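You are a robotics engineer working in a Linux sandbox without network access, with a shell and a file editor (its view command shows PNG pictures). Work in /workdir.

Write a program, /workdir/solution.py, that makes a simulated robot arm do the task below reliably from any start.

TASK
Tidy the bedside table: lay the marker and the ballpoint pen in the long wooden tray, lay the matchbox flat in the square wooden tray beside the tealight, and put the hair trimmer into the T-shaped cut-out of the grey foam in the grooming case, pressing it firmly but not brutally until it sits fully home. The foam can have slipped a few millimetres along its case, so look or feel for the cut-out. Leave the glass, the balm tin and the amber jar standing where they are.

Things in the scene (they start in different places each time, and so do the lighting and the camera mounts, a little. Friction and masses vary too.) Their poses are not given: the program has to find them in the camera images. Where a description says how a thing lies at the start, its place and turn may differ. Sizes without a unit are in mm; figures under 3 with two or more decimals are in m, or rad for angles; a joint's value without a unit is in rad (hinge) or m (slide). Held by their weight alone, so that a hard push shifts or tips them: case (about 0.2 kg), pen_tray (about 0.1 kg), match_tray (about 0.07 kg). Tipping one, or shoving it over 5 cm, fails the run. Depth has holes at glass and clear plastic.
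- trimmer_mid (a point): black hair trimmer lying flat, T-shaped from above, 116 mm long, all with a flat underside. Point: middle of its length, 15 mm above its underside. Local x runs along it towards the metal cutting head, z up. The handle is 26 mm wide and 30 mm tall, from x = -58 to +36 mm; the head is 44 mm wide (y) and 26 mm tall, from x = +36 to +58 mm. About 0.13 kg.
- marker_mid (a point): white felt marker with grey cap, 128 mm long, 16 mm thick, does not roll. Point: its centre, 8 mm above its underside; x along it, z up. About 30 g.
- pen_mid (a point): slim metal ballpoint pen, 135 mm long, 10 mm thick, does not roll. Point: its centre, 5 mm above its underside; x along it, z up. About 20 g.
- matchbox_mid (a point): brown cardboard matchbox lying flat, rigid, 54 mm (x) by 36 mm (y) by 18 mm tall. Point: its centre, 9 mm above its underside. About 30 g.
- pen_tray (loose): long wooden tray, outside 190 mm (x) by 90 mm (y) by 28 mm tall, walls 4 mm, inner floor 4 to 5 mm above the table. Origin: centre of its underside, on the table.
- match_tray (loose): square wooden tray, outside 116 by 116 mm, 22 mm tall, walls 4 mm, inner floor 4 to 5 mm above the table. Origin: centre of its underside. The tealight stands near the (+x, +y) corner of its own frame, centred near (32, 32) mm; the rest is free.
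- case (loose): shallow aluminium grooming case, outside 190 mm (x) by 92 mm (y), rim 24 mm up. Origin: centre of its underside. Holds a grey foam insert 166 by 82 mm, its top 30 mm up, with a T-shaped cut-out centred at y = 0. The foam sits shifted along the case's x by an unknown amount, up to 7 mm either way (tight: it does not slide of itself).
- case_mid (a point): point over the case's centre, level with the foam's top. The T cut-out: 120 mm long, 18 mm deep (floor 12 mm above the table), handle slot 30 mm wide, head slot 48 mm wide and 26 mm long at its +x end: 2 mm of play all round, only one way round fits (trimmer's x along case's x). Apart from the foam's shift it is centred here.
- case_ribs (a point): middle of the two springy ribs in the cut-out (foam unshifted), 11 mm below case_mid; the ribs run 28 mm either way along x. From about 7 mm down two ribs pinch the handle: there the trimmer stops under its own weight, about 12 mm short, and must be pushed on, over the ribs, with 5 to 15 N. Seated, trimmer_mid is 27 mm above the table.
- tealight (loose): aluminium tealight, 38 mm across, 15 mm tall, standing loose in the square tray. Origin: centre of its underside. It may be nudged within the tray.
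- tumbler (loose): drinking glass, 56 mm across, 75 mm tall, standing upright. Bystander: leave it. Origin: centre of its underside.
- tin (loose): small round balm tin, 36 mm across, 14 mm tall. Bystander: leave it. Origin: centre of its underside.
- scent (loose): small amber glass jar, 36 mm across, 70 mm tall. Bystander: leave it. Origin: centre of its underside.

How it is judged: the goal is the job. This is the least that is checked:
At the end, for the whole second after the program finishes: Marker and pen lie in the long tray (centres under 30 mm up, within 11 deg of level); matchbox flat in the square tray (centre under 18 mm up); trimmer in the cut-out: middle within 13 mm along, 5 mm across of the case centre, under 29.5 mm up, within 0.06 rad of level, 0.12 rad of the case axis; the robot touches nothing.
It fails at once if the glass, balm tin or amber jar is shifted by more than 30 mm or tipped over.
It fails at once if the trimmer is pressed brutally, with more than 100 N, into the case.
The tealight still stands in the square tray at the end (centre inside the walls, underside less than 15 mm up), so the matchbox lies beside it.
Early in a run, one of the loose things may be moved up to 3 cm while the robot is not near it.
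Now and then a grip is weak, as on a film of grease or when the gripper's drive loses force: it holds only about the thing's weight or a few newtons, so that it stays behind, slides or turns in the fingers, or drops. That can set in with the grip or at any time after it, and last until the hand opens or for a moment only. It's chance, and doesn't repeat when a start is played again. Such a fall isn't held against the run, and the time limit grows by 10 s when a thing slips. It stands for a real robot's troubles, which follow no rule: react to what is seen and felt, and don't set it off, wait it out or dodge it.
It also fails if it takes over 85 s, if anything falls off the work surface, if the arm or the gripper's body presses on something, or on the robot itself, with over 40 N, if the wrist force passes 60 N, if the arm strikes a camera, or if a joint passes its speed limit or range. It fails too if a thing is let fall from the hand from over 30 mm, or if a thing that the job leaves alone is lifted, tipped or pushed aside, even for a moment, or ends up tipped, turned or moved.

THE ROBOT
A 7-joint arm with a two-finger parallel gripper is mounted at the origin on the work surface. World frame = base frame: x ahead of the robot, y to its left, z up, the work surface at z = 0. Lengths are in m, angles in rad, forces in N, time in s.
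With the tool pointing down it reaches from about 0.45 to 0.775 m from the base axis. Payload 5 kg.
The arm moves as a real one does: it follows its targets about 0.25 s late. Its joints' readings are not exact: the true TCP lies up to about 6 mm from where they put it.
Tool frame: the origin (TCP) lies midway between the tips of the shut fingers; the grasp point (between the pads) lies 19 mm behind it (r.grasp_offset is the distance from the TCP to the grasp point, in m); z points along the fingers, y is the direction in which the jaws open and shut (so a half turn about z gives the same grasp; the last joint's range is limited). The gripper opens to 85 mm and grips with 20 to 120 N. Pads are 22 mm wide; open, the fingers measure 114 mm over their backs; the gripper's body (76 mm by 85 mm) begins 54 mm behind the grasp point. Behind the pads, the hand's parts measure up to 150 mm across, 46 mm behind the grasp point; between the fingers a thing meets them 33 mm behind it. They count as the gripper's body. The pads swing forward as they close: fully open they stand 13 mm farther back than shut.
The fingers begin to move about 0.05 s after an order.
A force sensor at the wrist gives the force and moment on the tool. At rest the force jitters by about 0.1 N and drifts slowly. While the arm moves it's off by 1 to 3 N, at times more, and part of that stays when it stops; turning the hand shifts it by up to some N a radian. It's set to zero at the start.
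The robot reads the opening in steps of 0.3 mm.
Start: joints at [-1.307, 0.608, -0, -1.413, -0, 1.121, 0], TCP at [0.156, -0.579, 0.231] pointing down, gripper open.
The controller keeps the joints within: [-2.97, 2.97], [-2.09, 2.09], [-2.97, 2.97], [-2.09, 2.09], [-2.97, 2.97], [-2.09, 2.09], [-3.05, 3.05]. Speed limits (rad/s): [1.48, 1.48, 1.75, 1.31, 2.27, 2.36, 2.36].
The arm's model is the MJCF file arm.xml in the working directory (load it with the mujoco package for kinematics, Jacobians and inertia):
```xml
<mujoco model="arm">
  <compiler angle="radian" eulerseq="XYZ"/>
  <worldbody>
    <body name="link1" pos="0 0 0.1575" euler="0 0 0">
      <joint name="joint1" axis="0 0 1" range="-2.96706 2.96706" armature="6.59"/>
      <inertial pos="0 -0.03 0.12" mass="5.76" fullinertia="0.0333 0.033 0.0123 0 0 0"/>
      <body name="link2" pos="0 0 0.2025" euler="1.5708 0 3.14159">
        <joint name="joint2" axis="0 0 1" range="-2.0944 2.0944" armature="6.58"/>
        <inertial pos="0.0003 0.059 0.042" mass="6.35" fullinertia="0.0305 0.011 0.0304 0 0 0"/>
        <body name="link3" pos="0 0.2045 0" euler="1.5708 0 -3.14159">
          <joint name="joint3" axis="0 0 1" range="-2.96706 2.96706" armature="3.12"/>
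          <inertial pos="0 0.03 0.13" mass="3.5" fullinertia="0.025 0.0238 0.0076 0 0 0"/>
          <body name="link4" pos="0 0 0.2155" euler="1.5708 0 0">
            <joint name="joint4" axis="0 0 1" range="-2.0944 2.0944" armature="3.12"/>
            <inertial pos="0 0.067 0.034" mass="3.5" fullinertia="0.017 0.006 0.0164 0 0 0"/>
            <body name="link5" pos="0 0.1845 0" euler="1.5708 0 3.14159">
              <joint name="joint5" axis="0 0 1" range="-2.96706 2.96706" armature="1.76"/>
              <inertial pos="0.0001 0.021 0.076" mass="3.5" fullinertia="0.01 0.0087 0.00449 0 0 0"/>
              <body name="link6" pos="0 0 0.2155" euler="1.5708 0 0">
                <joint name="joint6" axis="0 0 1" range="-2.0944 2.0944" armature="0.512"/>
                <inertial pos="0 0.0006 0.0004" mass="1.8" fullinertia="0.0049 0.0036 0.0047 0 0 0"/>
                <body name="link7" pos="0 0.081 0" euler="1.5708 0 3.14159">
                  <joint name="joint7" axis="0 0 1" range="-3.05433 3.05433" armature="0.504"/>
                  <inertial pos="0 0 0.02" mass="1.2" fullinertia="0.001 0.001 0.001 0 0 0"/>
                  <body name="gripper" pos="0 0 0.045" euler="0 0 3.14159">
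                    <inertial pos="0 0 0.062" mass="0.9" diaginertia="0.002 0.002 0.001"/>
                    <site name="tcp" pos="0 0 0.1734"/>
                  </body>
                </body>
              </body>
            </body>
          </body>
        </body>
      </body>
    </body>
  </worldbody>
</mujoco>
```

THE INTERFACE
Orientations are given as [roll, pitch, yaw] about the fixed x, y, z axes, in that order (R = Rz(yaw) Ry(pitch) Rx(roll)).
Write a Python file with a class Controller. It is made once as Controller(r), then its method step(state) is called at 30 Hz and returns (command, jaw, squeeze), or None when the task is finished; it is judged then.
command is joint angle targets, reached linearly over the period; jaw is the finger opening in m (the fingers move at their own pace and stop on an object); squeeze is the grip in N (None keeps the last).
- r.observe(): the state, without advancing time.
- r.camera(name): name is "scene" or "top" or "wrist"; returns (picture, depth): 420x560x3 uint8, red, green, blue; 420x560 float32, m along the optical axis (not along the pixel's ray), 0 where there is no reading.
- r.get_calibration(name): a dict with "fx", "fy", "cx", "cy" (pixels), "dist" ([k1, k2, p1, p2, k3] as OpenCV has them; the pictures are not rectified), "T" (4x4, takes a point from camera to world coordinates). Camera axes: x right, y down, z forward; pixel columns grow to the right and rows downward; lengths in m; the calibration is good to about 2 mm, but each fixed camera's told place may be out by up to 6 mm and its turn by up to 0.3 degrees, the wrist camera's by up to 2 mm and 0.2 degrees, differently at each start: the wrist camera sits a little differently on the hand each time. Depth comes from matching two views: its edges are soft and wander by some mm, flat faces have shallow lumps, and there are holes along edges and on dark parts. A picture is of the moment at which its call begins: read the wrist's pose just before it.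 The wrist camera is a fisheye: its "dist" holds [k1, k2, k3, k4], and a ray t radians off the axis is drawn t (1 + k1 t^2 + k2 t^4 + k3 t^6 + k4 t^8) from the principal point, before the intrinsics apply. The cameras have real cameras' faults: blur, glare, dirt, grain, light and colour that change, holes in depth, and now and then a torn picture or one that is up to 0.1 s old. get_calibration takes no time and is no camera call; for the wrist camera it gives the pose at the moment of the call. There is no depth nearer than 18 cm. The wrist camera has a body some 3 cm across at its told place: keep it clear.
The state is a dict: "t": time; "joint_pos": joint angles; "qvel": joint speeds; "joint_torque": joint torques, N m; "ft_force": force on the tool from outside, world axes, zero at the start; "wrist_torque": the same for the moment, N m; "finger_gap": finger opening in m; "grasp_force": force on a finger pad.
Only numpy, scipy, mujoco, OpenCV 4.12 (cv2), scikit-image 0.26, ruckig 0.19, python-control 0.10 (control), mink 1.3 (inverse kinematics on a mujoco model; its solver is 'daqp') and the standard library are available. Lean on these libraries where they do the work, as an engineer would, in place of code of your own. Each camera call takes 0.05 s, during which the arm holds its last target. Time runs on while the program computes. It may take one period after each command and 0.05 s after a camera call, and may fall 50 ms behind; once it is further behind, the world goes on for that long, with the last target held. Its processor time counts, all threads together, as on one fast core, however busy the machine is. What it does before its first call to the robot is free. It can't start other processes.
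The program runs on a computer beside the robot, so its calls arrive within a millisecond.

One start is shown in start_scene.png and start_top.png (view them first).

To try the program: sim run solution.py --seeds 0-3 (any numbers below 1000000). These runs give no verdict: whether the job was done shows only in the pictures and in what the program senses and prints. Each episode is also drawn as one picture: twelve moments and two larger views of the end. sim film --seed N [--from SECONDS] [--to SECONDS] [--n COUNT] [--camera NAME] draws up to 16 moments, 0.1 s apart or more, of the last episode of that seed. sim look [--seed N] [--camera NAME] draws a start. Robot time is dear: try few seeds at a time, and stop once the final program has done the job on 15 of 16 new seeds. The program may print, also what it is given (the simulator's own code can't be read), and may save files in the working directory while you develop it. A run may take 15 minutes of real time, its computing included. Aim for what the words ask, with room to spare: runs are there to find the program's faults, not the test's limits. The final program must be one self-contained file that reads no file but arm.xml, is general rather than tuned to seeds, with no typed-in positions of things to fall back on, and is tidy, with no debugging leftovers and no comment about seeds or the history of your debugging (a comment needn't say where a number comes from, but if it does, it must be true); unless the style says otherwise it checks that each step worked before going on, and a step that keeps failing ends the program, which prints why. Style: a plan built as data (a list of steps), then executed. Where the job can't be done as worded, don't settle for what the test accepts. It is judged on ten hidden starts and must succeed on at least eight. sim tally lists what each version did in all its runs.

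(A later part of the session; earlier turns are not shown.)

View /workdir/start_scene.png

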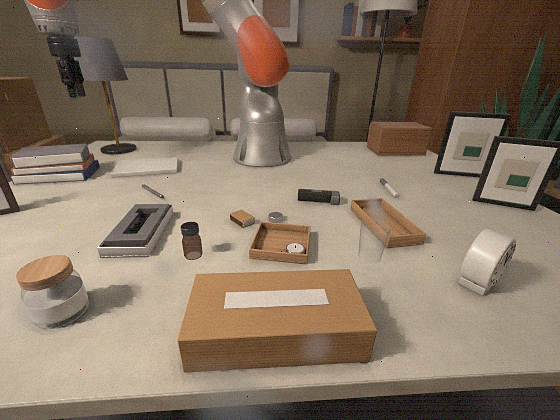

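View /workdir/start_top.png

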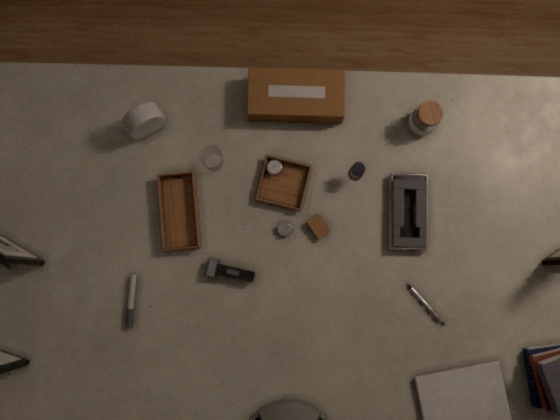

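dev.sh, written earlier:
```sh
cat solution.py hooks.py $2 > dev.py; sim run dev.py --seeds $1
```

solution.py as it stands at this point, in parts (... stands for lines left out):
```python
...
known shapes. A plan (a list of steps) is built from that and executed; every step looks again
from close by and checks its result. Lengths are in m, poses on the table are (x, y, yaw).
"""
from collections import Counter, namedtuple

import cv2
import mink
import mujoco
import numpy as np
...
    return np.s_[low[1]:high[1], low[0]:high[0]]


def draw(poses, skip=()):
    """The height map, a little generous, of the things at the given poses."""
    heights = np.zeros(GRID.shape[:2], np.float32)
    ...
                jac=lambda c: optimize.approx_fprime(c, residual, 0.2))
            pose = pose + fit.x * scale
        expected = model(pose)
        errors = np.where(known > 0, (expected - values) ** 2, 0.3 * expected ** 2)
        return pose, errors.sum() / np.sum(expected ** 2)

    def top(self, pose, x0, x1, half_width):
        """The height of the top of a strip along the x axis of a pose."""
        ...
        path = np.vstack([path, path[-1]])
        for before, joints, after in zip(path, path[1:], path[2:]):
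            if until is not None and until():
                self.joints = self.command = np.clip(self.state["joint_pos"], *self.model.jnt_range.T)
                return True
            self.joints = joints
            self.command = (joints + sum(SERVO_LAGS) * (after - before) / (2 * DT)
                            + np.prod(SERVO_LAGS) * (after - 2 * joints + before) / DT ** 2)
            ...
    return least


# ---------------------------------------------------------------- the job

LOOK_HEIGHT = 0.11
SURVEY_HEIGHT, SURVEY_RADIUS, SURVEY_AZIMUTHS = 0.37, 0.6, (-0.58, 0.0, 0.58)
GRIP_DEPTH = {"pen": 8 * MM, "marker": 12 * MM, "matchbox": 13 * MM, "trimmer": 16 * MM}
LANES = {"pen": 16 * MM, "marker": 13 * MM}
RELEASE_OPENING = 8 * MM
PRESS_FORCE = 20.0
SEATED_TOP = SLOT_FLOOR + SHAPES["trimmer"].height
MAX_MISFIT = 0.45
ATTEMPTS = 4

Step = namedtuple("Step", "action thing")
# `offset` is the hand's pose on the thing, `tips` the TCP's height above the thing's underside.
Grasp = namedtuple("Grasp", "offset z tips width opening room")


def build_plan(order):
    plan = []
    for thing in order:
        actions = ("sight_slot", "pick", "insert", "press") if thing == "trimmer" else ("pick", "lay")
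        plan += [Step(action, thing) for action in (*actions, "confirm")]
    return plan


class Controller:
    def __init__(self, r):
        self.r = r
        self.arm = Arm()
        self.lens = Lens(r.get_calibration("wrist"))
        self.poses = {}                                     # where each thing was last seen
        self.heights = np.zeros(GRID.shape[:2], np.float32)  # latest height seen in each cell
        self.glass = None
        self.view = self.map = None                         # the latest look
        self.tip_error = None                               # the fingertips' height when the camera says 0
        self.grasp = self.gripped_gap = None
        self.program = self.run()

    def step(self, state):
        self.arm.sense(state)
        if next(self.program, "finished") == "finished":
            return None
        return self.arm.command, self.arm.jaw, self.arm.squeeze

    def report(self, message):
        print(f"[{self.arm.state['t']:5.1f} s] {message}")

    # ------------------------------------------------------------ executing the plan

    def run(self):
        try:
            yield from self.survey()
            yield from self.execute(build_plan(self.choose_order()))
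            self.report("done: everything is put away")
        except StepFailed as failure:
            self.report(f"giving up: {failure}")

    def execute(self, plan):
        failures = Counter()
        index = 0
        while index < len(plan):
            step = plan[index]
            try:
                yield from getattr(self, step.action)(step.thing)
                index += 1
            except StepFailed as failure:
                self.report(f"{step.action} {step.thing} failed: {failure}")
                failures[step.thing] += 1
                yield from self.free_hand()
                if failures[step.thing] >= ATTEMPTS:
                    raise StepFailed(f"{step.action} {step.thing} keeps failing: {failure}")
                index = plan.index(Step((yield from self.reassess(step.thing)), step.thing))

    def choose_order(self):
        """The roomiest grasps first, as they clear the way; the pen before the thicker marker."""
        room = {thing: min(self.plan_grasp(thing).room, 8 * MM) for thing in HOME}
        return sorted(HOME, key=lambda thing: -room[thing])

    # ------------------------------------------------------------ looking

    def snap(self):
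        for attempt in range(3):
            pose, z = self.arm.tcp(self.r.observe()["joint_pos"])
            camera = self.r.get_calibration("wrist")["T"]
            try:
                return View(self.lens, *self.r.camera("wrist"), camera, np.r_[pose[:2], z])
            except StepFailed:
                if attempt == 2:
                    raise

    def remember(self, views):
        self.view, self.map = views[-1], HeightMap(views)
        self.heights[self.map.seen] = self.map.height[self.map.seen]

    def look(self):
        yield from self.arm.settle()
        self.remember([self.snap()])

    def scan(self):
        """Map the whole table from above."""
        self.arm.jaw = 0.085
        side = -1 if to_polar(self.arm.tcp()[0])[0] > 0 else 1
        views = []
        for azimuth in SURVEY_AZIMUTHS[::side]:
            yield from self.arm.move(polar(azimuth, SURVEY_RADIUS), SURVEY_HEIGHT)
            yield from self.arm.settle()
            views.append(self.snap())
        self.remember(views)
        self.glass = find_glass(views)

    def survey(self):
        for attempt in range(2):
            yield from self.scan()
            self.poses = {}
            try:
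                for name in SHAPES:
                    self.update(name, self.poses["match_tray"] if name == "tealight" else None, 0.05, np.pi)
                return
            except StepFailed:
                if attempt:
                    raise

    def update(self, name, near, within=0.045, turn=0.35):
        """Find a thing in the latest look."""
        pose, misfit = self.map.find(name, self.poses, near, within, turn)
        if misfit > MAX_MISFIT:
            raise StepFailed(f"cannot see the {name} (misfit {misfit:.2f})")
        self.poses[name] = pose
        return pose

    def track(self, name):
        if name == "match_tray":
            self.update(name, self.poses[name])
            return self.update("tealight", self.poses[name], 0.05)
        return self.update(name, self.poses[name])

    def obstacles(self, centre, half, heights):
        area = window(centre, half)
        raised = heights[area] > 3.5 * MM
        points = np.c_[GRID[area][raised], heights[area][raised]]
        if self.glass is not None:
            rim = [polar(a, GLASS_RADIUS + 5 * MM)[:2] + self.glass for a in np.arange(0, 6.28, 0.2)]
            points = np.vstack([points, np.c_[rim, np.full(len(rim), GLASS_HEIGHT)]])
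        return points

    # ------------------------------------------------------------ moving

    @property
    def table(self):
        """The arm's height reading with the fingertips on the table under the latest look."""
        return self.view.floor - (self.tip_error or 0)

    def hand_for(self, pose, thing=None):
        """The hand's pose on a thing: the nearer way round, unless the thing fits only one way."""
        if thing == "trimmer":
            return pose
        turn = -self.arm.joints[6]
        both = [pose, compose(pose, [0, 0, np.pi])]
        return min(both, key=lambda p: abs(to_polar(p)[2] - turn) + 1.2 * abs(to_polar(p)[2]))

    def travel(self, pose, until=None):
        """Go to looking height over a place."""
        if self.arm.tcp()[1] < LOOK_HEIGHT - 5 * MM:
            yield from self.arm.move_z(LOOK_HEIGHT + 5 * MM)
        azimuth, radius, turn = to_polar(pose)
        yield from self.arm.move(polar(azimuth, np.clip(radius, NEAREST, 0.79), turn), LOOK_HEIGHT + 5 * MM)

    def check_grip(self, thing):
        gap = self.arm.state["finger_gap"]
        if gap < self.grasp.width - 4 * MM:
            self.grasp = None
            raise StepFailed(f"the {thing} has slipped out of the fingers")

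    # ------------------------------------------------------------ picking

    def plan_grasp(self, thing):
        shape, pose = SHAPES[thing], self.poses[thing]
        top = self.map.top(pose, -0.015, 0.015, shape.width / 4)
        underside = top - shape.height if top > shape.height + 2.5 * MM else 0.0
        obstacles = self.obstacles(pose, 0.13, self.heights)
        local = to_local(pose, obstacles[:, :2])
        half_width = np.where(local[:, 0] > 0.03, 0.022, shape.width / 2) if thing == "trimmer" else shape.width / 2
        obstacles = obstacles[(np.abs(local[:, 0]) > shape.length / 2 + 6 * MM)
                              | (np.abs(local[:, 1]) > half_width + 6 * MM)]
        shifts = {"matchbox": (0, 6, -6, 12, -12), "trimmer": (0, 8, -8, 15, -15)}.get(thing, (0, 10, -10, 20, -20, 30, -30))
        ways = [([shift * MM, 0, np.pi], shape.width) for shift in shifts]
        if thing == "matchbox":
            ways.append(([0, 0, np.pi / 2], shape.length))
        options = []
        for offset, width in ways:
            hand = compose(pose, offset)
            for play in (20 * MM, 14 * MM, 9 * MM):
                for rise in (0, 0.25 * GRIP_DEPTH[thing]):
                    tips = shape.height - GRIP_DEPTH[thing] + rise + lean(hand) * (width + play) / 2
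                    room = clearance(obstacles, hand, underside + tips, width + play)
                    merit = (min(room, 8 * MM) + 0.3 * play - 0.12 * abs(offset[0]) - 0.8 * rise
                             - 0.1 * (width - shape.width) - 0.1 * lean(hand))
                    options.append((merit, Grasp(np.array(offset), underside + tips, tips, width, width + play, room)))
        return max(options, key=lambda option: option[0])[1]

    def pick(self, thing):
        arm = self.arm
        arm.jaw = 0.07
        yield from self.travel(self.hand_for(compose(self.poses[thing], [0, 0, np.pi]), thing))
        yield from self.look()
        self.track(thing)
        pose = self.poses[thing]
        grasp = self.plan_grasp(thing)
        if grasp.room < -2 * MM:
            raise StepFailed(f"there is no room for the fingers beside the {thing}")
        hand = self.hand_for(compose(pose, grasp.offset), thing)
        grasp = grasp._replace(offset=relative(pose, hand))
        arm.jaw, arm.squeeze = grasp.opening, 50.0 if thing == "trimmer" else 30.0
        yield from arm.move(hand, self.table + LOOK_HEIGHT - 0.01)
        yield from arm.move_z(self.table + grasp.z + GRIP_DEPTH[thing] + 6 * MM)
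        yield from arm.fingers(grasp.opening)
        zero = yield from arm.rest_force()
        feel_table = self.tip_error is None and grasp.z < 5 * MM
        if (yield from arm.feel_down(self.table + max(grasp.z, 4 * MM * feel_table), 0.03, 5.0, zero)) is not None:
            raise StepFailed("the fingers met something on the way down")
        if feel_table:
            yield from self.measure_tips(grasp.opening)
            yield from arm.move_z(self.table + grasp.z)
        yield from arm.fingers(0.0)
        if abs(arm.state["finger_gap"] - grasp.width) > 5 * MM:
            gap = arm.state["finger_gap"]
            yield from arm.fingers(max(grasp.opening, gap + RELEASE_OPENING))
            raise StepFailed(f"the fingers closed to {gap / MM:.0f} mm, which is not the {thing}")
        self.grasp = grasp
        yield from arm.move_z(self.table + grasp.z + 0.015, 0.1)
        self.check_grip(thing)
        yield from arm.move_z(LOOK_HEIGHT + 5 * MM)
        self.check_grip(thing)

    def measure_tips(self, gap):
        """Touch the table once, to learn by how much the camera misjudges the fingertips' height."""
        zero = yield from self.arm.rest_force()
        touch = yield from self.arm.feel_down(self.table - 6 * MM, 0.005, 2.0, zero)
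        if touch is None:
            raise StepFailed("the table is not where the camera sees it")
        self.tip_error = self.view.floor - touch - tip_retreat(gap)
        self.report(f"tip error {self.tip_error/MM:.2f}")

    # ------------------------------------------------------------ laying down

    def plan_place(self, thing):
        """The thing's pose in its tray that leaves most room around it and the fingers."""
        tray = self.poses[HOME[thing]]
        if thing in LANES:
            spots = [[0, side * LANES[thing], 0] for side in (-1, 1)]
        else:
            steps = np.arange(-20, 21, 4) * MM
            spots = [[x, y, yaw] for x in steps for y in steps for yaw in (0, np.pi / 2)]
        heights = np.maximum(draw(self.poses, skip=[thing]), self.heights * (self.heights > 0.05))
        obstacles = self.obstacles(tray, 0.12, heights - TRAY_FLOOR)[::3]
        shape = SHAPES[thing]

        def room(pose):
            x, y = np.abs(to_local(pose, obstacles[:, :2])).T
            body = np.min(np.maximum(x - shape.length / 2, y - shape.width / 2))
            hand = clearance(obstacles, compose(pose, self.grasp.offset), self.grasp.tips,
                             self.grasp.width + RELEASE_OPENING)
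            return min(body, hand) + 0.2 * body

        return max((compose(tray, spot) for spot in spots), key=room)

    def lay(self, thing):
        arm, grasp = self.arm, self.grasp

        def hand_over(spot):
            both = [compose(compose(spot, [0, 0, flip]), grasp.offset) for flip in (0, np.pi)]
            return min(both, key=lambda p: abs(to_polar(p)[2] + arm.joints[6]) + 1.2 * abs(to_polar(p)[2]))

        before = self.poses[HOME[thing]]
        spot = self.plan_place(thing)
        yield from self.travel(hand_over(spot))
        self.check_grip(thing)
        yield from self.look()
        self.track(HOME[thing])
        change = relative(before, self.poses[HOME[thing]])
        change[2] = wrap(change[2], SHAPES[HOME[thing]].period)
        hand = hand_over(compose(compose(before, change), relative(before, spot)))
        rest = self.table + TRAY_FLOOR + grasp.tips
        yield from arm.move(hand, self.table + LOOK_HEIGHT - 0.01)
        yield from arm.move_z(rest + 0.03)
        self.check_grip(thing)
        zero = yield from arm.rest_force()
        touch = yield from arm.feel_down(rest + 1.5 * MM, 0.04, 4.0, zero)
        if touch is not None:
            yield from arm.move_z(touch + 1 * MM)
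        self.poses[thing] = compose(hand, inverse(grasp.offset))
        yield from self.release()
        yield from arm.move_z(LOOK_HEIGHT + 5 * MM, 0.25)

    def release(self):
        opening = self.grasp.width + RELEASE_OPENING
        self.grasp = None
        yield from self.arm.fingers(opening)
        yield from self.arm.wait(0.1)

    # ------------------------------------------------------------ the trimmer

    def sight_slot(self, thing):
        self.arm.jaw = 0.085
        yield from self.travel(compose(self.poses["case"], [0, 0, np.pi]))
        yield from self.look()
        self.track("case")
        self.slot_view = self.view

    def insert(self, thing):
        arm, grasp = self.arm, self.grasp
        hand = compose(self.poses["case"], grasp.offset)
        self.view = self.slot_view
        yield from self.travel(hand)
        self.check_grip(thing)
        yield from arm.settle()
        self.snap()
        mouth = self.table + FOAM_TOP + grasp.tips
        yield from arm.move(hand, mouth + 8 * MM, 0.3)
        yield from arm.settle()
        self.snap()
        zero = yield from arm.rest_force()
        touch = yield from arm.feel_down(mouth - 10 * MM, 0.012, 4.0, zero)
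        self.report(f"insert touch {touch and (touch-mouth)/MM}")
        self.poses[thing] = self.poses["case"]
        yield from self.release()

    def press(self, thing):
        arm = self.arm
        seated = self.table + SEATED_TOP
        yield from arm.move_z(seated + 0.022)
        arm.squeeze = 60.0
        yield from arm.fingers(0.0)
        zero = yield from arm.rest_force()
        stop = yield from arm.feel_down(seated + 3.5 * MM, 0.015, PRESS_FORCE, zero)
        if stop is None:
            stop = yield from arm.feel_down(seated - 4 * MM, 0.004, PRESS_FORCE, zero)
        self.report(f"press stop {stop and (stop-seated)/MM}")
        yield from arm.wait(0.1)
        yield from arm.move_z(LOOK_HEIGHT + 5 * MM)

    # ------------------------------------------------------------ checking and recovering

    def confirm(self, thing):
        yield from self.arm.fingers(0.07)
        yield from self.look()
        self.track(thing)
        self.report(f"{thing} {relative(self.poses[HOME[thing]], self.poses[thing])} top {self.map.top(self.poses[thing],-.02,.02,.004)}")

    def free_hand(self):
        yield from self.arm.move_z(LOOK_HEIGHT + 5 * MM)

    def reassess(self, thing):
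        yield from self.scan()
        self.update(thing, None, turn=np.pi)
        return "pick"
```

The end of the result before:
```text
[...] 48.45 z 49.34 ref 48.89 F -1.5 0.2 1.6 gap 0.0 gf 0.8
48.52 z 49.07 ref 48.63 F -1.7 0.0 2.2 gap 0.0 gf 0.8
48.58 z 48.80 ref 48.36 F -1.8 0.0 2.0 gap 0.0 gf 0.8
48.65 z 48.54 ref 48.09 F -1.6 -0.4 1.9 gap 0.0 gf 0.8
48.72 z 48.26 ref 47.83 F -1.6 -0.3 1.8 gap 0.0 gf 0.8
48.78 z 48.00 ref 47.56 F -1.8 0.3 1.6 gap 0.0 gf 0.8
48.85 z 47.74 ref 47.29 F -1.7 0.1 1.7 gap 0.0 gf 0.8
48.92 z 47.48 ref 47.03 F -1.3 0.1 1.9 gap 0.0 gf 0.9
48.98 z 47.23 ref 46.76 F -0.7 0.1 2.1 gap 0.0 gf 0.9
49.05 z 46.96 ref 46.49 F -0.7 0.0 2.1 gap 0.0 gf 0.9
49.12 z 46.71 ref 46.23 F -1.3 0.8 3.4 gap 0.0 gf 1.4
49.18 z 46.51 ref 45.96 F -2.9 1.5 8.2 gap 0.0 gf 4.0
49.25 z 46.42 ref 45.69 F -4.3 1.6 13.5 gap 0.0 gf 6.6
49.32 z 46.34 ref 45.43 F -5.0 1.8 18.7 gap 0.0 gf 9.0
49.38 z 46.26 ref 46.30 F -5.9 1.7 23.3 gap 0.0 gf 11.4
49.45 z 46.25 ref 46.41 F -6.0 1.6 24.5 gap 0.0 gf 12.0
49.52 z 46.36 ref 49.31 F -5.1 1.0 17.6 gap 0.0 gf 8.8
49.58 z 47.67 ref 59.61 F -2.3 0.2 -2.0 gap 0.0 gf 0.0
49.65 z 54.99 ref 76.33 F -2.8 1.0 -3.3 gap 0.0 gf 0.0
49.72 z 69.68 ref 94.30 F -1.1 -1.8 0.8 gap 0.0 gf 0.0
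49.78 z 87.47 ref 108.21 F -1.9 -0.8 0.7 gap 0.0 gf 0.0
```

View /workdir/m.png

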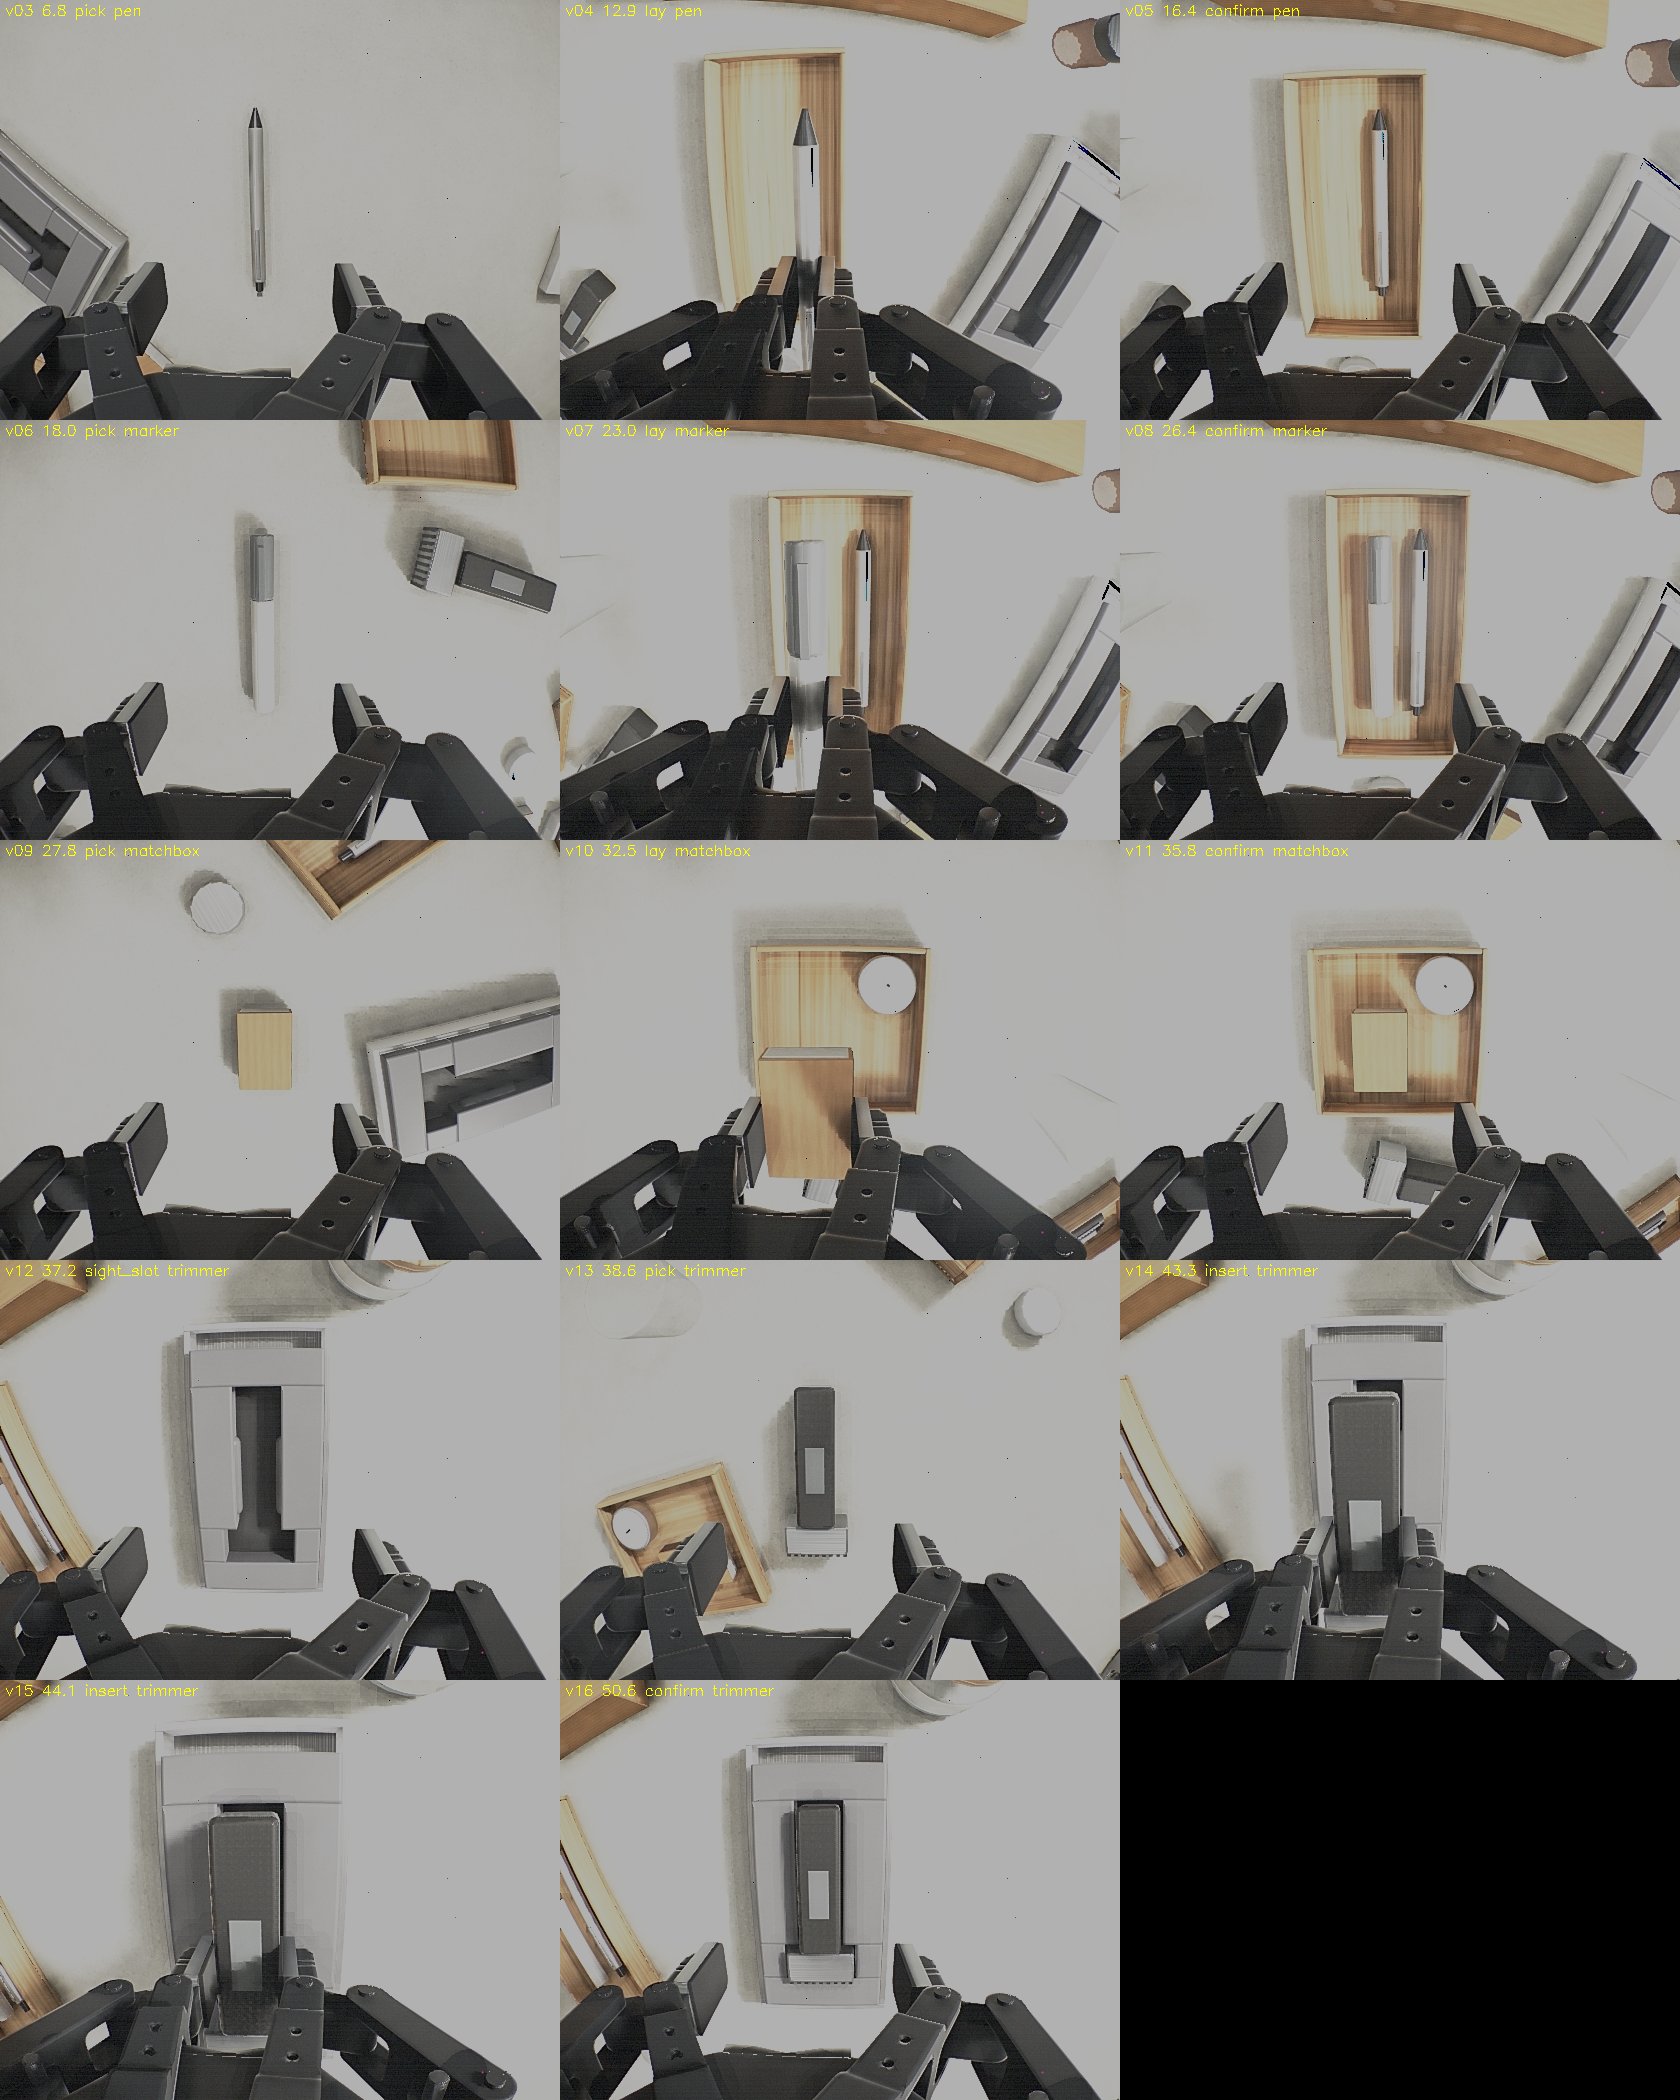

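```bash
cd /workdir; python - <<'E'
s=open('solution.py').read()
def rep(a,b):
    global s
    assert s.count(a)==1,(s.count(a),a)
    s=s.replace(a,b)
def between(a,b,new):
    global s
    i=s.index(a); j=s.index(b,i) if b else len(s)
    s=s[:i]+new+s[j:]
rep('''        errors = np.where(known > 0, (expected - values) ** 2, 0.3 * expected ** 2)
        return pose, errors.sum() / np.sum(expected ** 2)
''','''        visible = max(np.sum(known * expected ** 2), 1e-9)
        hidden = 1 - visible / max(np.sum(expected ** 2), 1e-9)
        return pose, np.sum(known * (expected - values) ** 2) / visible + hidden ** 3

    def shows(self, name, pose):
        """Whether most of the place of a thing is in sight."""
        shape = SHAPES[name]
        area = window(pose, shape.radius)
        return self.seen[area][shape.sample(shape.weight, to_local(pose, GRID[area])) > 0.5].mean() > 0.6
''')
rep('''                self.joints = self.command = np.clip(self.state["joint_pos"], *self.model.jnt_range.T)
                return True
''','''                self.joints = np.clip(self.state["joint_pos"], *self.model.jnt_range.T)
                self.command = self.joints - 2 * sum(SERVO_LAGS) * (joints - before) / DT  # brake hard
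                yield from self.wait(2 * DT)
                self.command = self.joints
                return True
''')
between('# ---------------------------------------------------------------- the job',None,'''# ---------------------------------------------------------------- the job

LOOK_HEIGHT = 0.115
SURVEY_HEIGHT, SURVEY_RADIUS, SURVEY_AZIMUTHS = 0.37, 0.6, (-0.58, 0.0, 0.58)
CARRY_SPEED = 0.45
GRIP_DEPTH = {"pen": 8 * MM, "marker": 13 * MM, "matchbox": 14 * MM, "trimmer": 18 * MM}
GRIP_SHIFTS = {"pen": (0, 10, 20, 30), "marker": (0, 10, 20, 30), "matchbox": (0, 6, 12), "trimmer": (0, 8, 15)}
LANES = {"pen": 16 * MM, "marker": 13 * MM}     # from the long tray's middle line
PARTNER = {"pen": "marker", "marker": "pen"}
RELEASE_OPENING = 8 * MM
PRESS_FORCE = 20.0
SEATED_TOP = SLOT_FLOOR + SHAPES["trimmer"].height
MAX_MISFIT = 0.45
ATTEMPTS = 5
HALF_TURN = (0, 0, np.pi)

Step = namedtuple("Step", "action thing")
# offset: the hand's pose on the thing; z, tips: the TCP's height above the table and above the
# thing's underside; width: the thing's, between the pads; room: the clearance around the hand.
Grasp = namedtuple("Grasp", "offset z tips width opening room")


def build_plan(order):
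    plan = []
    for thing in order:
        actions = ("sight_slot", "pick", "insert", "press") if thing == "trimmer" else ("pick", "lay")
        plan += [Step(action, thing) for action in (*actions, "confirm")]
    return plan


class Controller:
    def __init__(self, r):
        self.r = r
        self.arm = Arm()
        self.lens = Lens(r.get_calibration("wrist"))
        self.poses = {}                 # where each thing was last seen
        self.glass = None
        self.heights = np.full(GRID.shape[:2], np.nan, np.float32)  # the last height seen in each cell
        self.view = self.map = None     # the latest look
        self.slot_floor = None          # the view's floor at the case
        self.tip_error = None           # how much higher the fingertips are than the camera says
        self.grasp = None               # while a thing is held
        self.program = self.run()

    def step(self, state):
        self.arm.sense(state)
        if next(self.program, "finished") == "finished":
            return None
        return self.arm.command, self.arm.jaw, self.arm.squeeze

    def report(self, message):
        print(f"[{self.arm.state['t']:5.1f} s] {message}")

    # ------------------------------------------------------------ executing the plan

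    def run(self):
        try:
            yield from self.survey()
            yield from self.execute(build_plan(self.choose_order()))
            self.report("done: everything is put away")
        except StepFailed as failure:
            self.report(f"giving up: {failure}")

    def choose_order(self):
        """Things hemmed in by others go last."""
        return sorted(HOME, key=lambda thing: self.plan_grasp(thing).room < 4 * MM)

    def execute(self, plan):
        failures = Counter()
        index = 0
        while index < len(plan):
            action, thing = plan[index]
            try:
                yield from getattr(self, action)(thing)
                index += 1
            except StepFailed as failure:
                self.report(f"{action} {thing} failed: {failure}")
                failures[thing] += 1
                yield from self.free_hand(thing)
                if failures[thing] >= ATTEMPTS:
                    raise StepFailed(f"{action} {thing} keeps failing: {failure}")
                index = plan.index(Step((yield from self.reassess(thing)), thing))

    # ------------------------------------------------------------ looking

    def snap(self):
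        for attempt in range(3):
            pose, z = self.arm.tcp(self.r.observe()["joint_pos"])
            camera = self.r.get_calibration("wrist")["T"]
            try:
                return View(self.lens, *self.r.camera("wrist"), camera, np.r_[pose[:2], z])
            except StepFailed:
                if attempt == 2:
                    raise

    def remember(self, views):
        self.view, self.map = views[-1], HeightMap(views)
        self.heights[self.map.seen] = self.map.height[self.map.seen]
        glass = find_glass(views)
        if glass is not None and (self.glass is None or np.linalg.norm(glass - self.glass) < 0.05):
            self.glass = glass

    def update(self, name, near, within=0.045, turn=0.35):
        """Find a thing in the latest look."""
        pose, misfit = self.map.find(name, self.poses, near, within, turn)
        if misfit > MAX_MISFIT:
            raise StepFailed(f"cannot see the {name} (misfit {misfit:.2f})")
        if near is not None and SHAPES[name].period:
            pose[2] = near[2] + wrap(pose[2] - near[2], SHAPES[name].period)
        self.poses[name] = pose

    def refresh(self, skip, within):
        """Follow the things in sight near the hand, as any of them may have been moved."""
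        here = self.arm.tcp()[0]
        for name, pose in list(self.poses.items()):
            if name not in skip and np.linalg.norm(pose[:2] - here[:2]) < within and self.map.shows(name, pose):
                with suppress(StepFailed):
                    self.update(name, pose, 0.035, 0.2)

    def look_at(self, name, absent=None, within=0.045, turn=0.35):
        """Find a thing under the hand. `absent` is a thing that is in the hand or lost."""
        yield from self.arm.settle()
        for attempt in range(2):
            self.remember([self.snap()])
            self.refresh([name, absent], 0.2)
            try:
                return self.update(name, self.poses[name], within, turn)
            except StepFailed:
                if attempt:
                    raise

    def scan(self):
        """Map the whole table from above."""
        self.arm.jaw = 0.085
        side = -1 if to_polar(self.arm.tcp()[0])[0] > 0 else 1
        views = []
        for azimuth in SURVEY_AZIMUTHS[::side]:
            yield from self.arm.move(polar(azimuth, SURVEY_RADIUS), SURVEY_HEIGHT)
            yield from self.arm.settle()
            views.append(self.snap())
        self.remember(views)

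    def survey(self):
        for attempt in range(2):
            yield from self.scan()
            self.poses = {}
            try:
                for name in SHAPES:
                    self.update(name, self.poses["match_tray"] if name == "tealight" else None)
                return
            except StepFailed:
                if attempt:
                    raise

    def obstacles(self, centre, half, heights):
        """Points (x, y, height) of all that stands around a place."""
        area = window(centre, half)
        raised = heights[area] > 3.5 * MM
        points = np.c_[GRID[area][raised], heights[area][raised]]
        if self.glass is not None:
            rim = [polar(a, GLASS_RADIUS + 5 * MM)[:2] + self.glass for a in np.linspace(0, 2 * np.pi, 32)]
            points = np.vstack([points, np.c_[rim, np.full(len(rim), GLASS_HEIGHT)]])
        return points

    # ------------------------------------------------------------ moving

    def table(self, floor=None):
        """The arm's height reading with shut fingertips on the table under the latest look."""
        return (self.view.floor if floor is None else floor) - (self.tip_error or 0)

    def handiest(self, poses):
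        """Of equivalent poses of the hand, the one that asks least of the wrist."""
        return min(poses, key=lambda p: abs(to_polar(p)[2] + self.arm.joints[6]) + 1.2 * abs(to_polar(p)[2]))

    def hand_on(self, thing, offset):
        """The hand's pose for a grasp. The trimmer is always held with its tail towards the camera."""
        hand = compose(self.poses[thing], offset)
        return hand if thing == "trimmer" else self.handiest([hand, compose(hand, HALF_TURN)])

    def rise(self, speed=0.3):
        if self.arm.tcp()[1] < LOOK_HEIGHT - 5 * MM:
            yield from self.arm.move_z(LOOK_HEIGHT, speed)

    def travel(self, pose):
        """Go to looking height over a place."""
        yield from self.rise()
        azimuth, radius, turn = to_polar(pose)
        over = polar(azimuth, np.clip(radius, NEAREST, 0.79), turn)
        yield from self.arm.move(over, LOOK_HEIGHT, CARRY_SPEED if self.grasp else 1.0)

    # ------------------------------------------------------------ picking

    def plan_grasp(self, thing):
        """The most central and deepest grasp that leaves room around the hand."""
        shape, pose = SHAPES[thing], self.poses[thing]
        obstacles = self.obstacles(pose, 0.13, self.heights)
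        local = to_local(pose, obstacles[:, :2])
        own = (shape.sample(shape.weight, local) > 0.5) & (obstacles[:, 2] < GLASS_HEIGHT)
        own &= obstacles[:, 2] > draw(self.poses, skip=[thing])[grid_index(obstacles[:, :2])]
        obstacles = obstacles[~own]
        ways = [([side * shift * MM, 0, np.pi], shape.width) for shift in GRIP_SHIFTS[thing] for side in (1, -1)][1:]
        if thing == "matchbox":
            ways.append(([0, 0, np.pi / 2], shape.length))
        options = []
        for offset, width in ways:
            hand = compose(pose, offset)
            top = self.map.top(pose, offset[0] - 0.015, offset[0] + 0.015, shape.width / 4)
            underside = top - shape.height if top > shape.height + 2 * MM else 0.0
            underside = max(underside, TRAY_FLOOR + MM) if underside else 0.0
            for play, rise in product((20 * MM, 14 * MM, 9 * MM), np.array([0, 0.25, 0.45]) * GRIP_DEPTH[thing]):
                tips = shape.height - GRIP_DEPTH[thing] + rise + lean(hand) * (width + play) / 2
                room = clearance(obstacles, hand, underside + tips, width + play)
                merit = (min(room, 8 * MM) + 2 * min(room, 0) + 0.3 * play - 0.12 * abs(offset[0]) - 0.8 * rise
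                         - 0.1 * (width - shape.width) - 0.04 * lean(hand))
                options.append((merit, Grasp(np.array(offset), underside + tips, tips, width, width + play, room)))
        return max(options, key=lambda option: option[0])[1]

    def pick(self, thing):
        arm = self.arm
        arm.jaw = 0.07
        yield from self.travel(self.hand_on(thing, HALF_TURN))
        yield from self.look_at(thing, turn=np.pi)
        grasp = self.plan_grasp(thing)
        if grasp.room < -4 * MM:
            raise StepFailed(f"there is no room for the fingers beside the {thing}")
        hand = self.hand_on(thing, grasp.offset)
        grasp = grasp._replace(offset=relative(self.poses[thing], hand))
        arm.jaw, arm.squeeze = grasp.opening, 50.0 if thing == "trimmer" else 25.0
        yield from arm.move(hand, LOOK_HEIGHT - 0.01)

        easy = grasp.room > 3 * MM and grasp.z == grasp.tips
        above = grasp.z + GRIP_DEPTH[thing] + 6 * MM
        yield from arm.move_z(self.table() + (above if easy else max(above, 0.036)))
        yield from arm.fingers(grasp.opening)
        zero = yield from arm.rest_force()
        feel_table = self.tip_error is None and grasp.z < 5 * MM
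        bottom = self.table() + (4 * MM if feel_table else grasp.z)
        if (yield from arm.feel_down(bottom, 0.035 if easy else 0.015, 4.0, zero)) is not None:
            if arm.tcp()[1] > bottom + GRIP_DEPTH[thing] / 3:
                raise StepFailed("the fingers met something on the way down")
            yield from arm.move_z(arm.tcp()[1] + 1.5 * MM)
        elif feel_table:
            yield from self.measure_tips(grasp.opening, zero)
            yield from arm.move_z(self.table() + grasp.z)

        yield from arm.fingers(0.0)
        gap = arm.state["finger_gap"]
        if abs(gap - grasp.width) > 5 * MM:
            yield from arm.fingers(max(grasp.opening, gap + RELEASE_OPENING))
            raise StepFailed(f"the fingers closed to {gap / MM:.0f} mm, which is not the {thing}")
        self.grasp = grasp
        if thing == "trimmer":
            self.snap()
        yield from arm.move_z(self.table() + grasp.z + 0.015, 0.1)
        self.check_grip(thing)
        yield from self.rise()
        self.check_grip(thing)
        if thing == "trimmer":
            yield from arm.settle()
            self.snap()

    def measure_tips(self, gap, zero):
        """Touch the table once, to learn by how much the camera misjudges the fingertips' height."""
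        touch = yield from self.arm.feel_down(self.table() - 6 * MM, 0.006, 2.5, zero)
        if touch is None:
            raise StepFailed("the table is not where the camera sees it")
        self.tip_error = self.view.floor - touch - tip_retreat(gap)
        self.report(f"tip error {self.tip_error/MM:.2f}")

    def check_grip(self, thing):
        if self.arm.state["finger_gap"] < self.grasp.width - 4.5 * MM:
            self.grasp = None
            raise StepFailed(f"the {thing} has slipped out of the fingers")

    # ------------------------------------------------------------ laying down

    def plan_place(self, thing):
        """The hand's pose over the tray that leaves most room around the thing and the fingers."""
        tray, shape, grasp = self.poses[HOME[thing]], SHAPES[thing], self.grasp
        if thing not in LANES:
            steps = np.arange(-20, 21, 4) * MM
            spots = list(product(steps, steps, (0, np.pi / 2)))
        elif self.is_inside(PARTNER[thing]):
            spots = [(0, y * MM, 0) for y in range(-18, 19)]
        else:
            spots = [(0, side * LANES[thing], 0) for side in (-1, 1)]
        heights = np.fmax(draw(self.poses, skip=[thing]), self.heights * (self.heights > 0.05))
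        obstacles = self.obstacles(tray, 0.12, heights - TRAY_FLOOR)[::3]

        def hand_over(spot):
            return self.handiest([compose(compose(spot, turn), grasp.offset) for turn in ((0, 0, 0), HALF_TURN)])

        def merit(spot):
            x, y = np.abs(to_local(spot, obstacles[:, :2])).T
            body = np.min(np.maximum(x - shape.length / 2, y - shape.width / 2))
            hand = hand_over(spot)
            fingers = clearance(obstacles, hand, grasp.tips, grasp.width + RELEASE_OPENING)
            return min(body, fingers) + 0.2 * body - 2 * MM * abs(to_polar(hand)[2] + self.arm.joints[6])

        return hand_over(max((compose(tray, spot) for spot in spots), key=merit))

    def lay(self, thing):
        yield from self.travel(self.plan_place(thing))
        self.check_grip(thing)
        yield from self.look_at(HOME[thing], absent=thing)
        hand = self.plan_place(thing)
        yield from self.arm.move(hand, LOOK_HEIGHT - 0.01)
        yield from self.set_down(thing, self.table() + TRAY_FLOOR, 0.018)

    def set_down(self, thing, surface, margin):
        """Lower the held thing on to a surface, feeling for it over the last `margin`, and let go."""
        arm = self.arm
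        rest = surface + self.grasp.tips
        self.check_grip(thing)
        yield from arm.move_z(rest + margin, 0.2)
        zero = yield from arm.rest_force()
        self.check_grip(thing)
        touch = yield from arm.feel_down(rest + 1 * MM, 0.02, 4.0, zero)
        if touch is not None:
            yield from arm.move_z(touch + 1 * MM)
        yield from self.release(thing)
        yield from self.rise()

    def release(self, thing):
        grasp, self.grasp = self.grasp, None
        self.poses[thing] = compose(self.arm.tcp()[0], inverse(grasp.offset))
        yield from self.arm.fingers(grasp.width + RELEASE_OPENING)
        yield from self.arm.wait(0.1)

    # ------------------------------------------------------------ the trimmer

    def sight_slot(self, thing):
        self.arm.jaw = 0.085
        yield from self.travel(compose(self.poses["case"], HALF_TURN))
        yield from self.look_at("case")
        self.slot = self.poses["case"]
        self.slot_floor = self.view.floor

    def insert(self, thing):
        arm, grasp = self.arm, self.grasp
        hand = compose(self.slot, grasp.offset)
        yield from self.travel(hand)
        self.check_grip(thing)
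        yield from arm.settle()
        self.snap()
        mouth = self.table(self.slot_floor) + FOAM_TOP + grasp.tips
        yield from arm.move(hand, mouth + 6 * MM, 0.2)
        zero = yield from arm.rest_force()
        touch = yield from arm.feel_down(mouth - 9 * MM, 0.012, 4.0, zero)
        self.report(f"insert touch {touch and (touch-mouth)/MM}")
        self.check_grip(thing)
        if touch is not None and touch > mouth - 4 * MM:
            raise StepFailed("the trimmer does not enter the cut-out")
        yield from self.release(thing)

    def press(self, thing):
        """Push the trimmer over the ribs with the shut fingertips."""
        arm = self.arm
        seated = self.table(self.slot_floor) + SEATED_TOP
        middle = compose(self.poses[thing], HALF_TURN)
        if arm.tcp()[1] < seated + 0.02:
            yield from arm.move_z(seated + 0.02)
        else:
            yield from self.travel(middle)
        arm.jaw, arm.squeeze = 0.0, 60.0
        yield from arm.move(middle, seated + 0.02, 0.2)
        yield from arm.fingers(0.0)
        zero = yield from arm.rest_force()
        stop = yield from arm.feel_down(seated + 3 * MM, 0.015, PRESS_FORCE, zero)
        if stop is None:
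            stop = yield from arm.feel_down(seated - 5 * MM, 0.004, PRESS_FORCE, zero)
        self.report(f"press stop {stop and (stop-seated)/MM}")
        yield from self.rise()
        if stop is None:
            raise StepFailed("the fingers did not meet the trimmer")
        if stop > seated + 2.5 * MM:
            raise StepFailed(f"the trimmer sticks {(stop - seated) / MM:.0f} mm short of home")

    # ------------------------------------------------------------ checking and recovering

    def is_inside(self, thing):
        """Whether the thing, seen from above, is within its tray or over its cut-out."""
        x, y, yaw = relative(self.poses[HOME[thing]], self.poses[thing])
        if thing == "trimmer":
            return abs(x) < 5 * MM and abs(y) < 4 * MM and abs(yaw) < 0.08
        shape, tray = SHAPES[thing], SHAPES[HOME[thing]]
        extent = np.abs(rot2(yaw)) @ [shape.length, shape.width] / 2
        return bool(np.all(np.abs([x, y]) + extent < np.array([tray.length, tray.width]) / 2))

    def excess_height(self, thing):
        """By how much the thing's higher end stands above where it would be if it lay home."""
        shape, pose = SHAPES[thing], self.poses[thing]
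        if thing == "trimmer":
            strips, top = ((-0.05, -0.025), (0.015, 0.03)), SEATED_TOP
        else:
            strips = np.array([(-0.4, -0.15), (0.15, 0.4)]) * shape.length
            top = TRAY_FLOOR + shape.height
        tops = [self.map.top(pose, x0, x1, shape.width / 4) for x0, x1 in strips]
        return np.fmax(*tops) - top

    def is_home(self, thing):
        return self.is_inside(thing) and self.excess_height(thing) < (2 if thing == "trimmer" else 4) * MM

    def confirm(self, thing):
        yield from self.arm.fingers(0.07)
        yield from self.look_at(thing)
        self.report(f"{thing} {relative(self.poses[HOME[thing]], self.poses[thing])} excess {self.excess_height(thing)/MM:.1f}")
        if not self.is_home(thing):
            raise StepFailed(f"the {thing} does not lie home in the {HOME[thing]}")

    def free_hand(self, thing):
        """Lay whatever is still held on the nearest clear piece of table."""
        yield from self.rise()
        if self.grasp is None:
            return
        here = self.arm.tcp()[0]
        clear = self.heights < 5 * MM
        if self.glass is not None:
            clear &= np.linalg.norm(GRID - self.glass, axis=-1) > 2 * GLASS_RADIUS
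        room = ndimage.distance_transform_edt(clear) * CELL
        reachable = np.abs(np.linalg.norm(GRID, axis=-1) - 0.58) < 0.12
        merit = np.minimum(room, 0.085) - 0.05 * np.linalg.norm(GRID - here[:2], axis=-1)
        azimuth, radius, _ = to_polar(np.r_[GRID[reachable][np.argmax(merit[reachable])], 0])
        yield from self.travel(polar(azimuth, radius, to_polar(here)[2]))
        yield from self.arm.settle()
        self.view = self.snap()
        with suppress(StepFailed):
            yield from self.set_down(thing, self.table(), 0.035)
        yield from self.rise()

    def reassess(self, thing):
        """Find the thing again, and return the action with which to go on."""
        yield from self.arm.fingers(0.085)
        self.poses[thing] = np.r_[self.arm.tcp()[0][:2], self.poses[thing][2]]
        try:
            yield from self.look_at(thing, within=0.08, turn=np.pi)
        except StepFailed:
            yield from self.scan()
            self.refresh([thing], np.inf)
            self.update(thing, None, turn=np.pi)
        if thing == "trimmer":
            on_ribs = self.is_inside(thing) and self.excess_height(thing) < 15 * MM
            return "press" if on_ribs else "sight_slot"
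        if self.is_home(thing) and not self.blocks_tray(thing):
            yield from self.travel(self.hand_on(thing, HALF_TURN))
            return "confirm"
        return "pick"

    def blocks_tray(self, thing):
        """Whether a pen that has fallen into its tray leaves no lane for the other one."""
        if thing not in PARTNER or self.is_inside(PARTNER[thing]):
            return False
        _, y, yaw = relative(self.poses[HOME[thing]], self.poses[thing])
        return abs(y) - abs(np.sin(yaw)) * SHAPES[thing].length / 2 < 5 * MM
''')
rep("from collections import Counter, namedtuple\n","from collections import Counter, namedtuple\nfrom contextlib import suppress\nfrom itertools import product\n")
rep('''def draw(poses''','''def grid_index(xy):
    """Row and column of the cells nearest to the points, kept within the grid."""
    i, j = np.rint((xy - GRID[0, 0]) / CELL).astype(int).T
    return np.clip(j, 0, GRID.shape[0] - 1), np.clip(i, 0, GRID.shape[1] - 1)


def draw(poses''')
open('solution.py','w').write(s)
E
time bash dev.sh 1-4
```

```text
seed 1: ran (93.97 s, 1.59 s of it while the program computed)
  peaks (forces smoothed over 0.04 s; joint_speed as a share of its limit): {'wrist_N': 24.69, 'joint_speed': 0.85}
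  printed:
    data/r002
    [  3.7 s] > pick pen
    [  9.5 s] tip error -0.88
    [ 11.3 s] > lay pen
    [ 16.1 s] > confirm pen
    [ 16.6 s] pen [-0.0011  0.0139 -0.001 ] excess 0.1
    [ 16.6 s] > pick marker
    [ 21.6 s] > lay marker
    [ 26.6 s] > confirm marker
    [ 27.1 s] marker [-0.0005 -0.0145  0.0167] excess 0.6
    [ 27.1 s] > pick matchbox
    [ 31.9 s] > lay matchbox
    [ 36.1 s] > confirm matchbox
    [ 36.5 s] matchbox [-0.01    0.0119  1.5876] excess -0.5
    [ 36.5 s] > sight_slot trimmer
    [ 38.7 s] > pick trimmer
    [ 44.1 s] pick trimmer failed: the trimmer has slipped out of the fingers
    [ 44.1 s] > reassess trimmer
    [ 45.0 s] > sight_slot trimmer
    [ 47.0 s] > pick trimmer
    [ 52.6 s] > insert trimmer
    [ 56.0 s] insert touch 0.4219796748069493
    [ 56.0 s] insert trimmer failed: the trimmer does not enter the cut-out
    [ 60.8 s] > reassess trimmer
    [ 61.4 s] > sight_slot trimmer
    [ 62.4 s] > pick trimmer
    [ 65.7 s] pick trimmer failed: the wrist camera does not see the table
    [ 71.0 s] > reassess trimmer
    [ 71.6 s] > sight_slot trimmer
    [ 73.0 s] > pick trimmer
    [ 76.6 s] pick trimmer failed: the wrist camera does not see the table
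    [ 81.8 s] > reassess trimmer
    [ 82.4 s] > sight_slot trimmer
    [ 83.8 s] > pick trimmer
    [ 87.5 s] pick trimmer failed: the wrist camera does not see the table
    [ 92.7 s] giving up: pick trimmer keeps failing: the wrist camera does not see the table
seed 2: ran (51.18 s, 1.54 s of it while the program computed)
  peaks (forces smoothed over 0.04 s; joint_speed as a share of its limit): {'wrist_N': 24.16, 'joint_speed': 0.85}
  printed:
    data/r004
    [  3.7 s] > pick pen
    [  9.1 s] tip error -1.67
    [ 10.9 s] > lay pen
    [ 15.3 s] > confirm pen
    [ 15.9 s] pen [-0.0019 -0.0144  0.0189] excess -0.1
    [ 15.9 s] > pick marker
    [ 20.7 s] > lay marker
    [ 25.4 s] > confirm marker
    [ 26.0 s] marker [-0.002   0.0139 -0.0032] excess 0.8
    [ 26.0 s] > pick matchbox
    [ 30.3 s] > lay matchbox
    [ 34.6 s] > confirm matchbox
    [ 34.9 s] matchbox [-0.0172  0.0114  0.005 ] excess -0.4
    [ 34.9 s] > sight_slot trimmer
    [ 36.6 s] > pick trimmer
    [ 41.6 s] > insert trimmer
    [ 45.0 s] insert touch -7.613141046672517
    [ 45.2 s] > press trimmer
    [ 48.6 s] press stop -0.5658066578466681
    [ 49.2 s] > confirm trimmer
    [ 49.8 s] trimmer [-0.0002  0.      0.0011] excess 0.1
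    [ 49.8 s] done: everything is put away
seed 3: stopped at 85.00 s: out of time (85.0 s, 1.59 s of it while the program computed)
  peaks (forces smoothed over 0.04 s; joint_speed as a share of its limit): {'wrist_N': 17.85, 'joint_speed': 0.85}
  printed:
    data/r001
    [  3.7 s] > pick pen
    [  9.4 s] tip error -0.06
    [ 11.2 s] > lay pen
    [ 15.6 s] > confirm pen
    [ 16.1 s] pen [-0.0007  0.0154 -3.1222] excess 0.2
    [ 16.1 s] > pick marker
    [ 20.8 s] > lay marker
    [ 25.3 s] > confirm marker
    [ 25.8 s] marker [ 0.0005 -0.0121  3.1296] excess 0.6
    [ 25.8 s] > pick matchbox
    [ 30.6 s] > lay matchbox
    [ 35.6 s] > confirm matchbox
    [ 36.0 s] matchbox [-0.0111  0.0149 -1.5697] excess -0.6
    [ 36.0 s] > sight_slot trimmer
    [ 37.4 s] > pick trimmer
    [ 41.3 s] pick trimmer failed: the wrist camera does not see the table
    [ 46.5 s] > reassess trimmer
    [ 47.1 s] > sight_slot trimmer
    [ 48.8 s] > pick trimmer
    [ 52.8 s] pick trimmer failed: the wrist camera does not see the table
    [ 58.0 s] > reassess trimmer
    [ 58.6 s] > sight_slot trimmer
    [ 60.3 s] > pick trimmer
    [ 64.2 s] pick trimmer failed: the wrist camera does not see the table
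    [ 69.5 s] > reassess trimmer
    [ 70.0 s] > sight_slot trimmer
    [ 71.7 s] > pick trimmer
    [ 75.7 s] pick trimmer failed: the wrist camera does not see the table
    [ 81.0 s] > reassess trimmer
    [ 81.6 s] > sight_slot trimmer
    [ 83.3 s] > pick trimmer
seed 4: ran (64.84 s, 1.44 s of it while the program computed)
  peaks (forces smoothed over 0.04 s; joint_speed as a share of its limit): {'wrist_N': 27.79, 'joint_speed': 0.85}
  printed:
    data/r003
    [  3.7 s] > pick pen
    [  9.1 s] tip error -2.07
    [ 10.9 s] > lay pen
    [ 15.3 s] > confirm pen
    [ 15.9 s] pen [ 0.0004 -0.0167  0.0037] excess 0.2
    [ 15.9 s] > pick marker
    [ 20.6 s] > lay marker
    [ 25.1 s] > confirm marker
    [ 25.7 s] marker [-0.0003  0.0113  0.0028] excess 0.6
    [ 25.7 s] > pick matchbox
    [ 30.5 s] > lay matchbox
    [ 35.5 s] > confirm matchbox
    [ 35.9 s] matchbox [-0.0118 -0.0118  1.5559] excess -0.4
    [ 35.9 s] > sight_slot trimmer
    [ 37.4 s] > pick trimmer
    [ 41.6 s] pick trimmer failed: the wrist camera does not see the table
    [ 46.8 s] > reassess trimmer
    [ 47.3 s] > sight_slot trimmer
    [ 49.2 s] > pick trimmer
    [ 54.7 s] > insert trimmer
    [ 58.6 s] insert touch -7.56873369031727
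    [ 58.8 s] > press trimmer
    [ 62.3 s] press stop -0.672784270581539
    [ 62.8 s] > confirm trimmer
    [ 63.5 s] trimmer [0.0004 0.0001 0.002 ] excess 0.0
    [ 63.5 s] done: everything is put away
seed 1 drawn, picture: /workdir/pics/film_9_1.png
seed 2 drawn, picture: /workdir/pics/film_9_2.png
seed 3 drawn, picture: /workdir/pics/film_9_3.png
seed 4 drawn, picture: /workdir/pics/film_9_4.png
4 run

real	1m21.633s
user	0m0.026s
sys	0m0.003s
```

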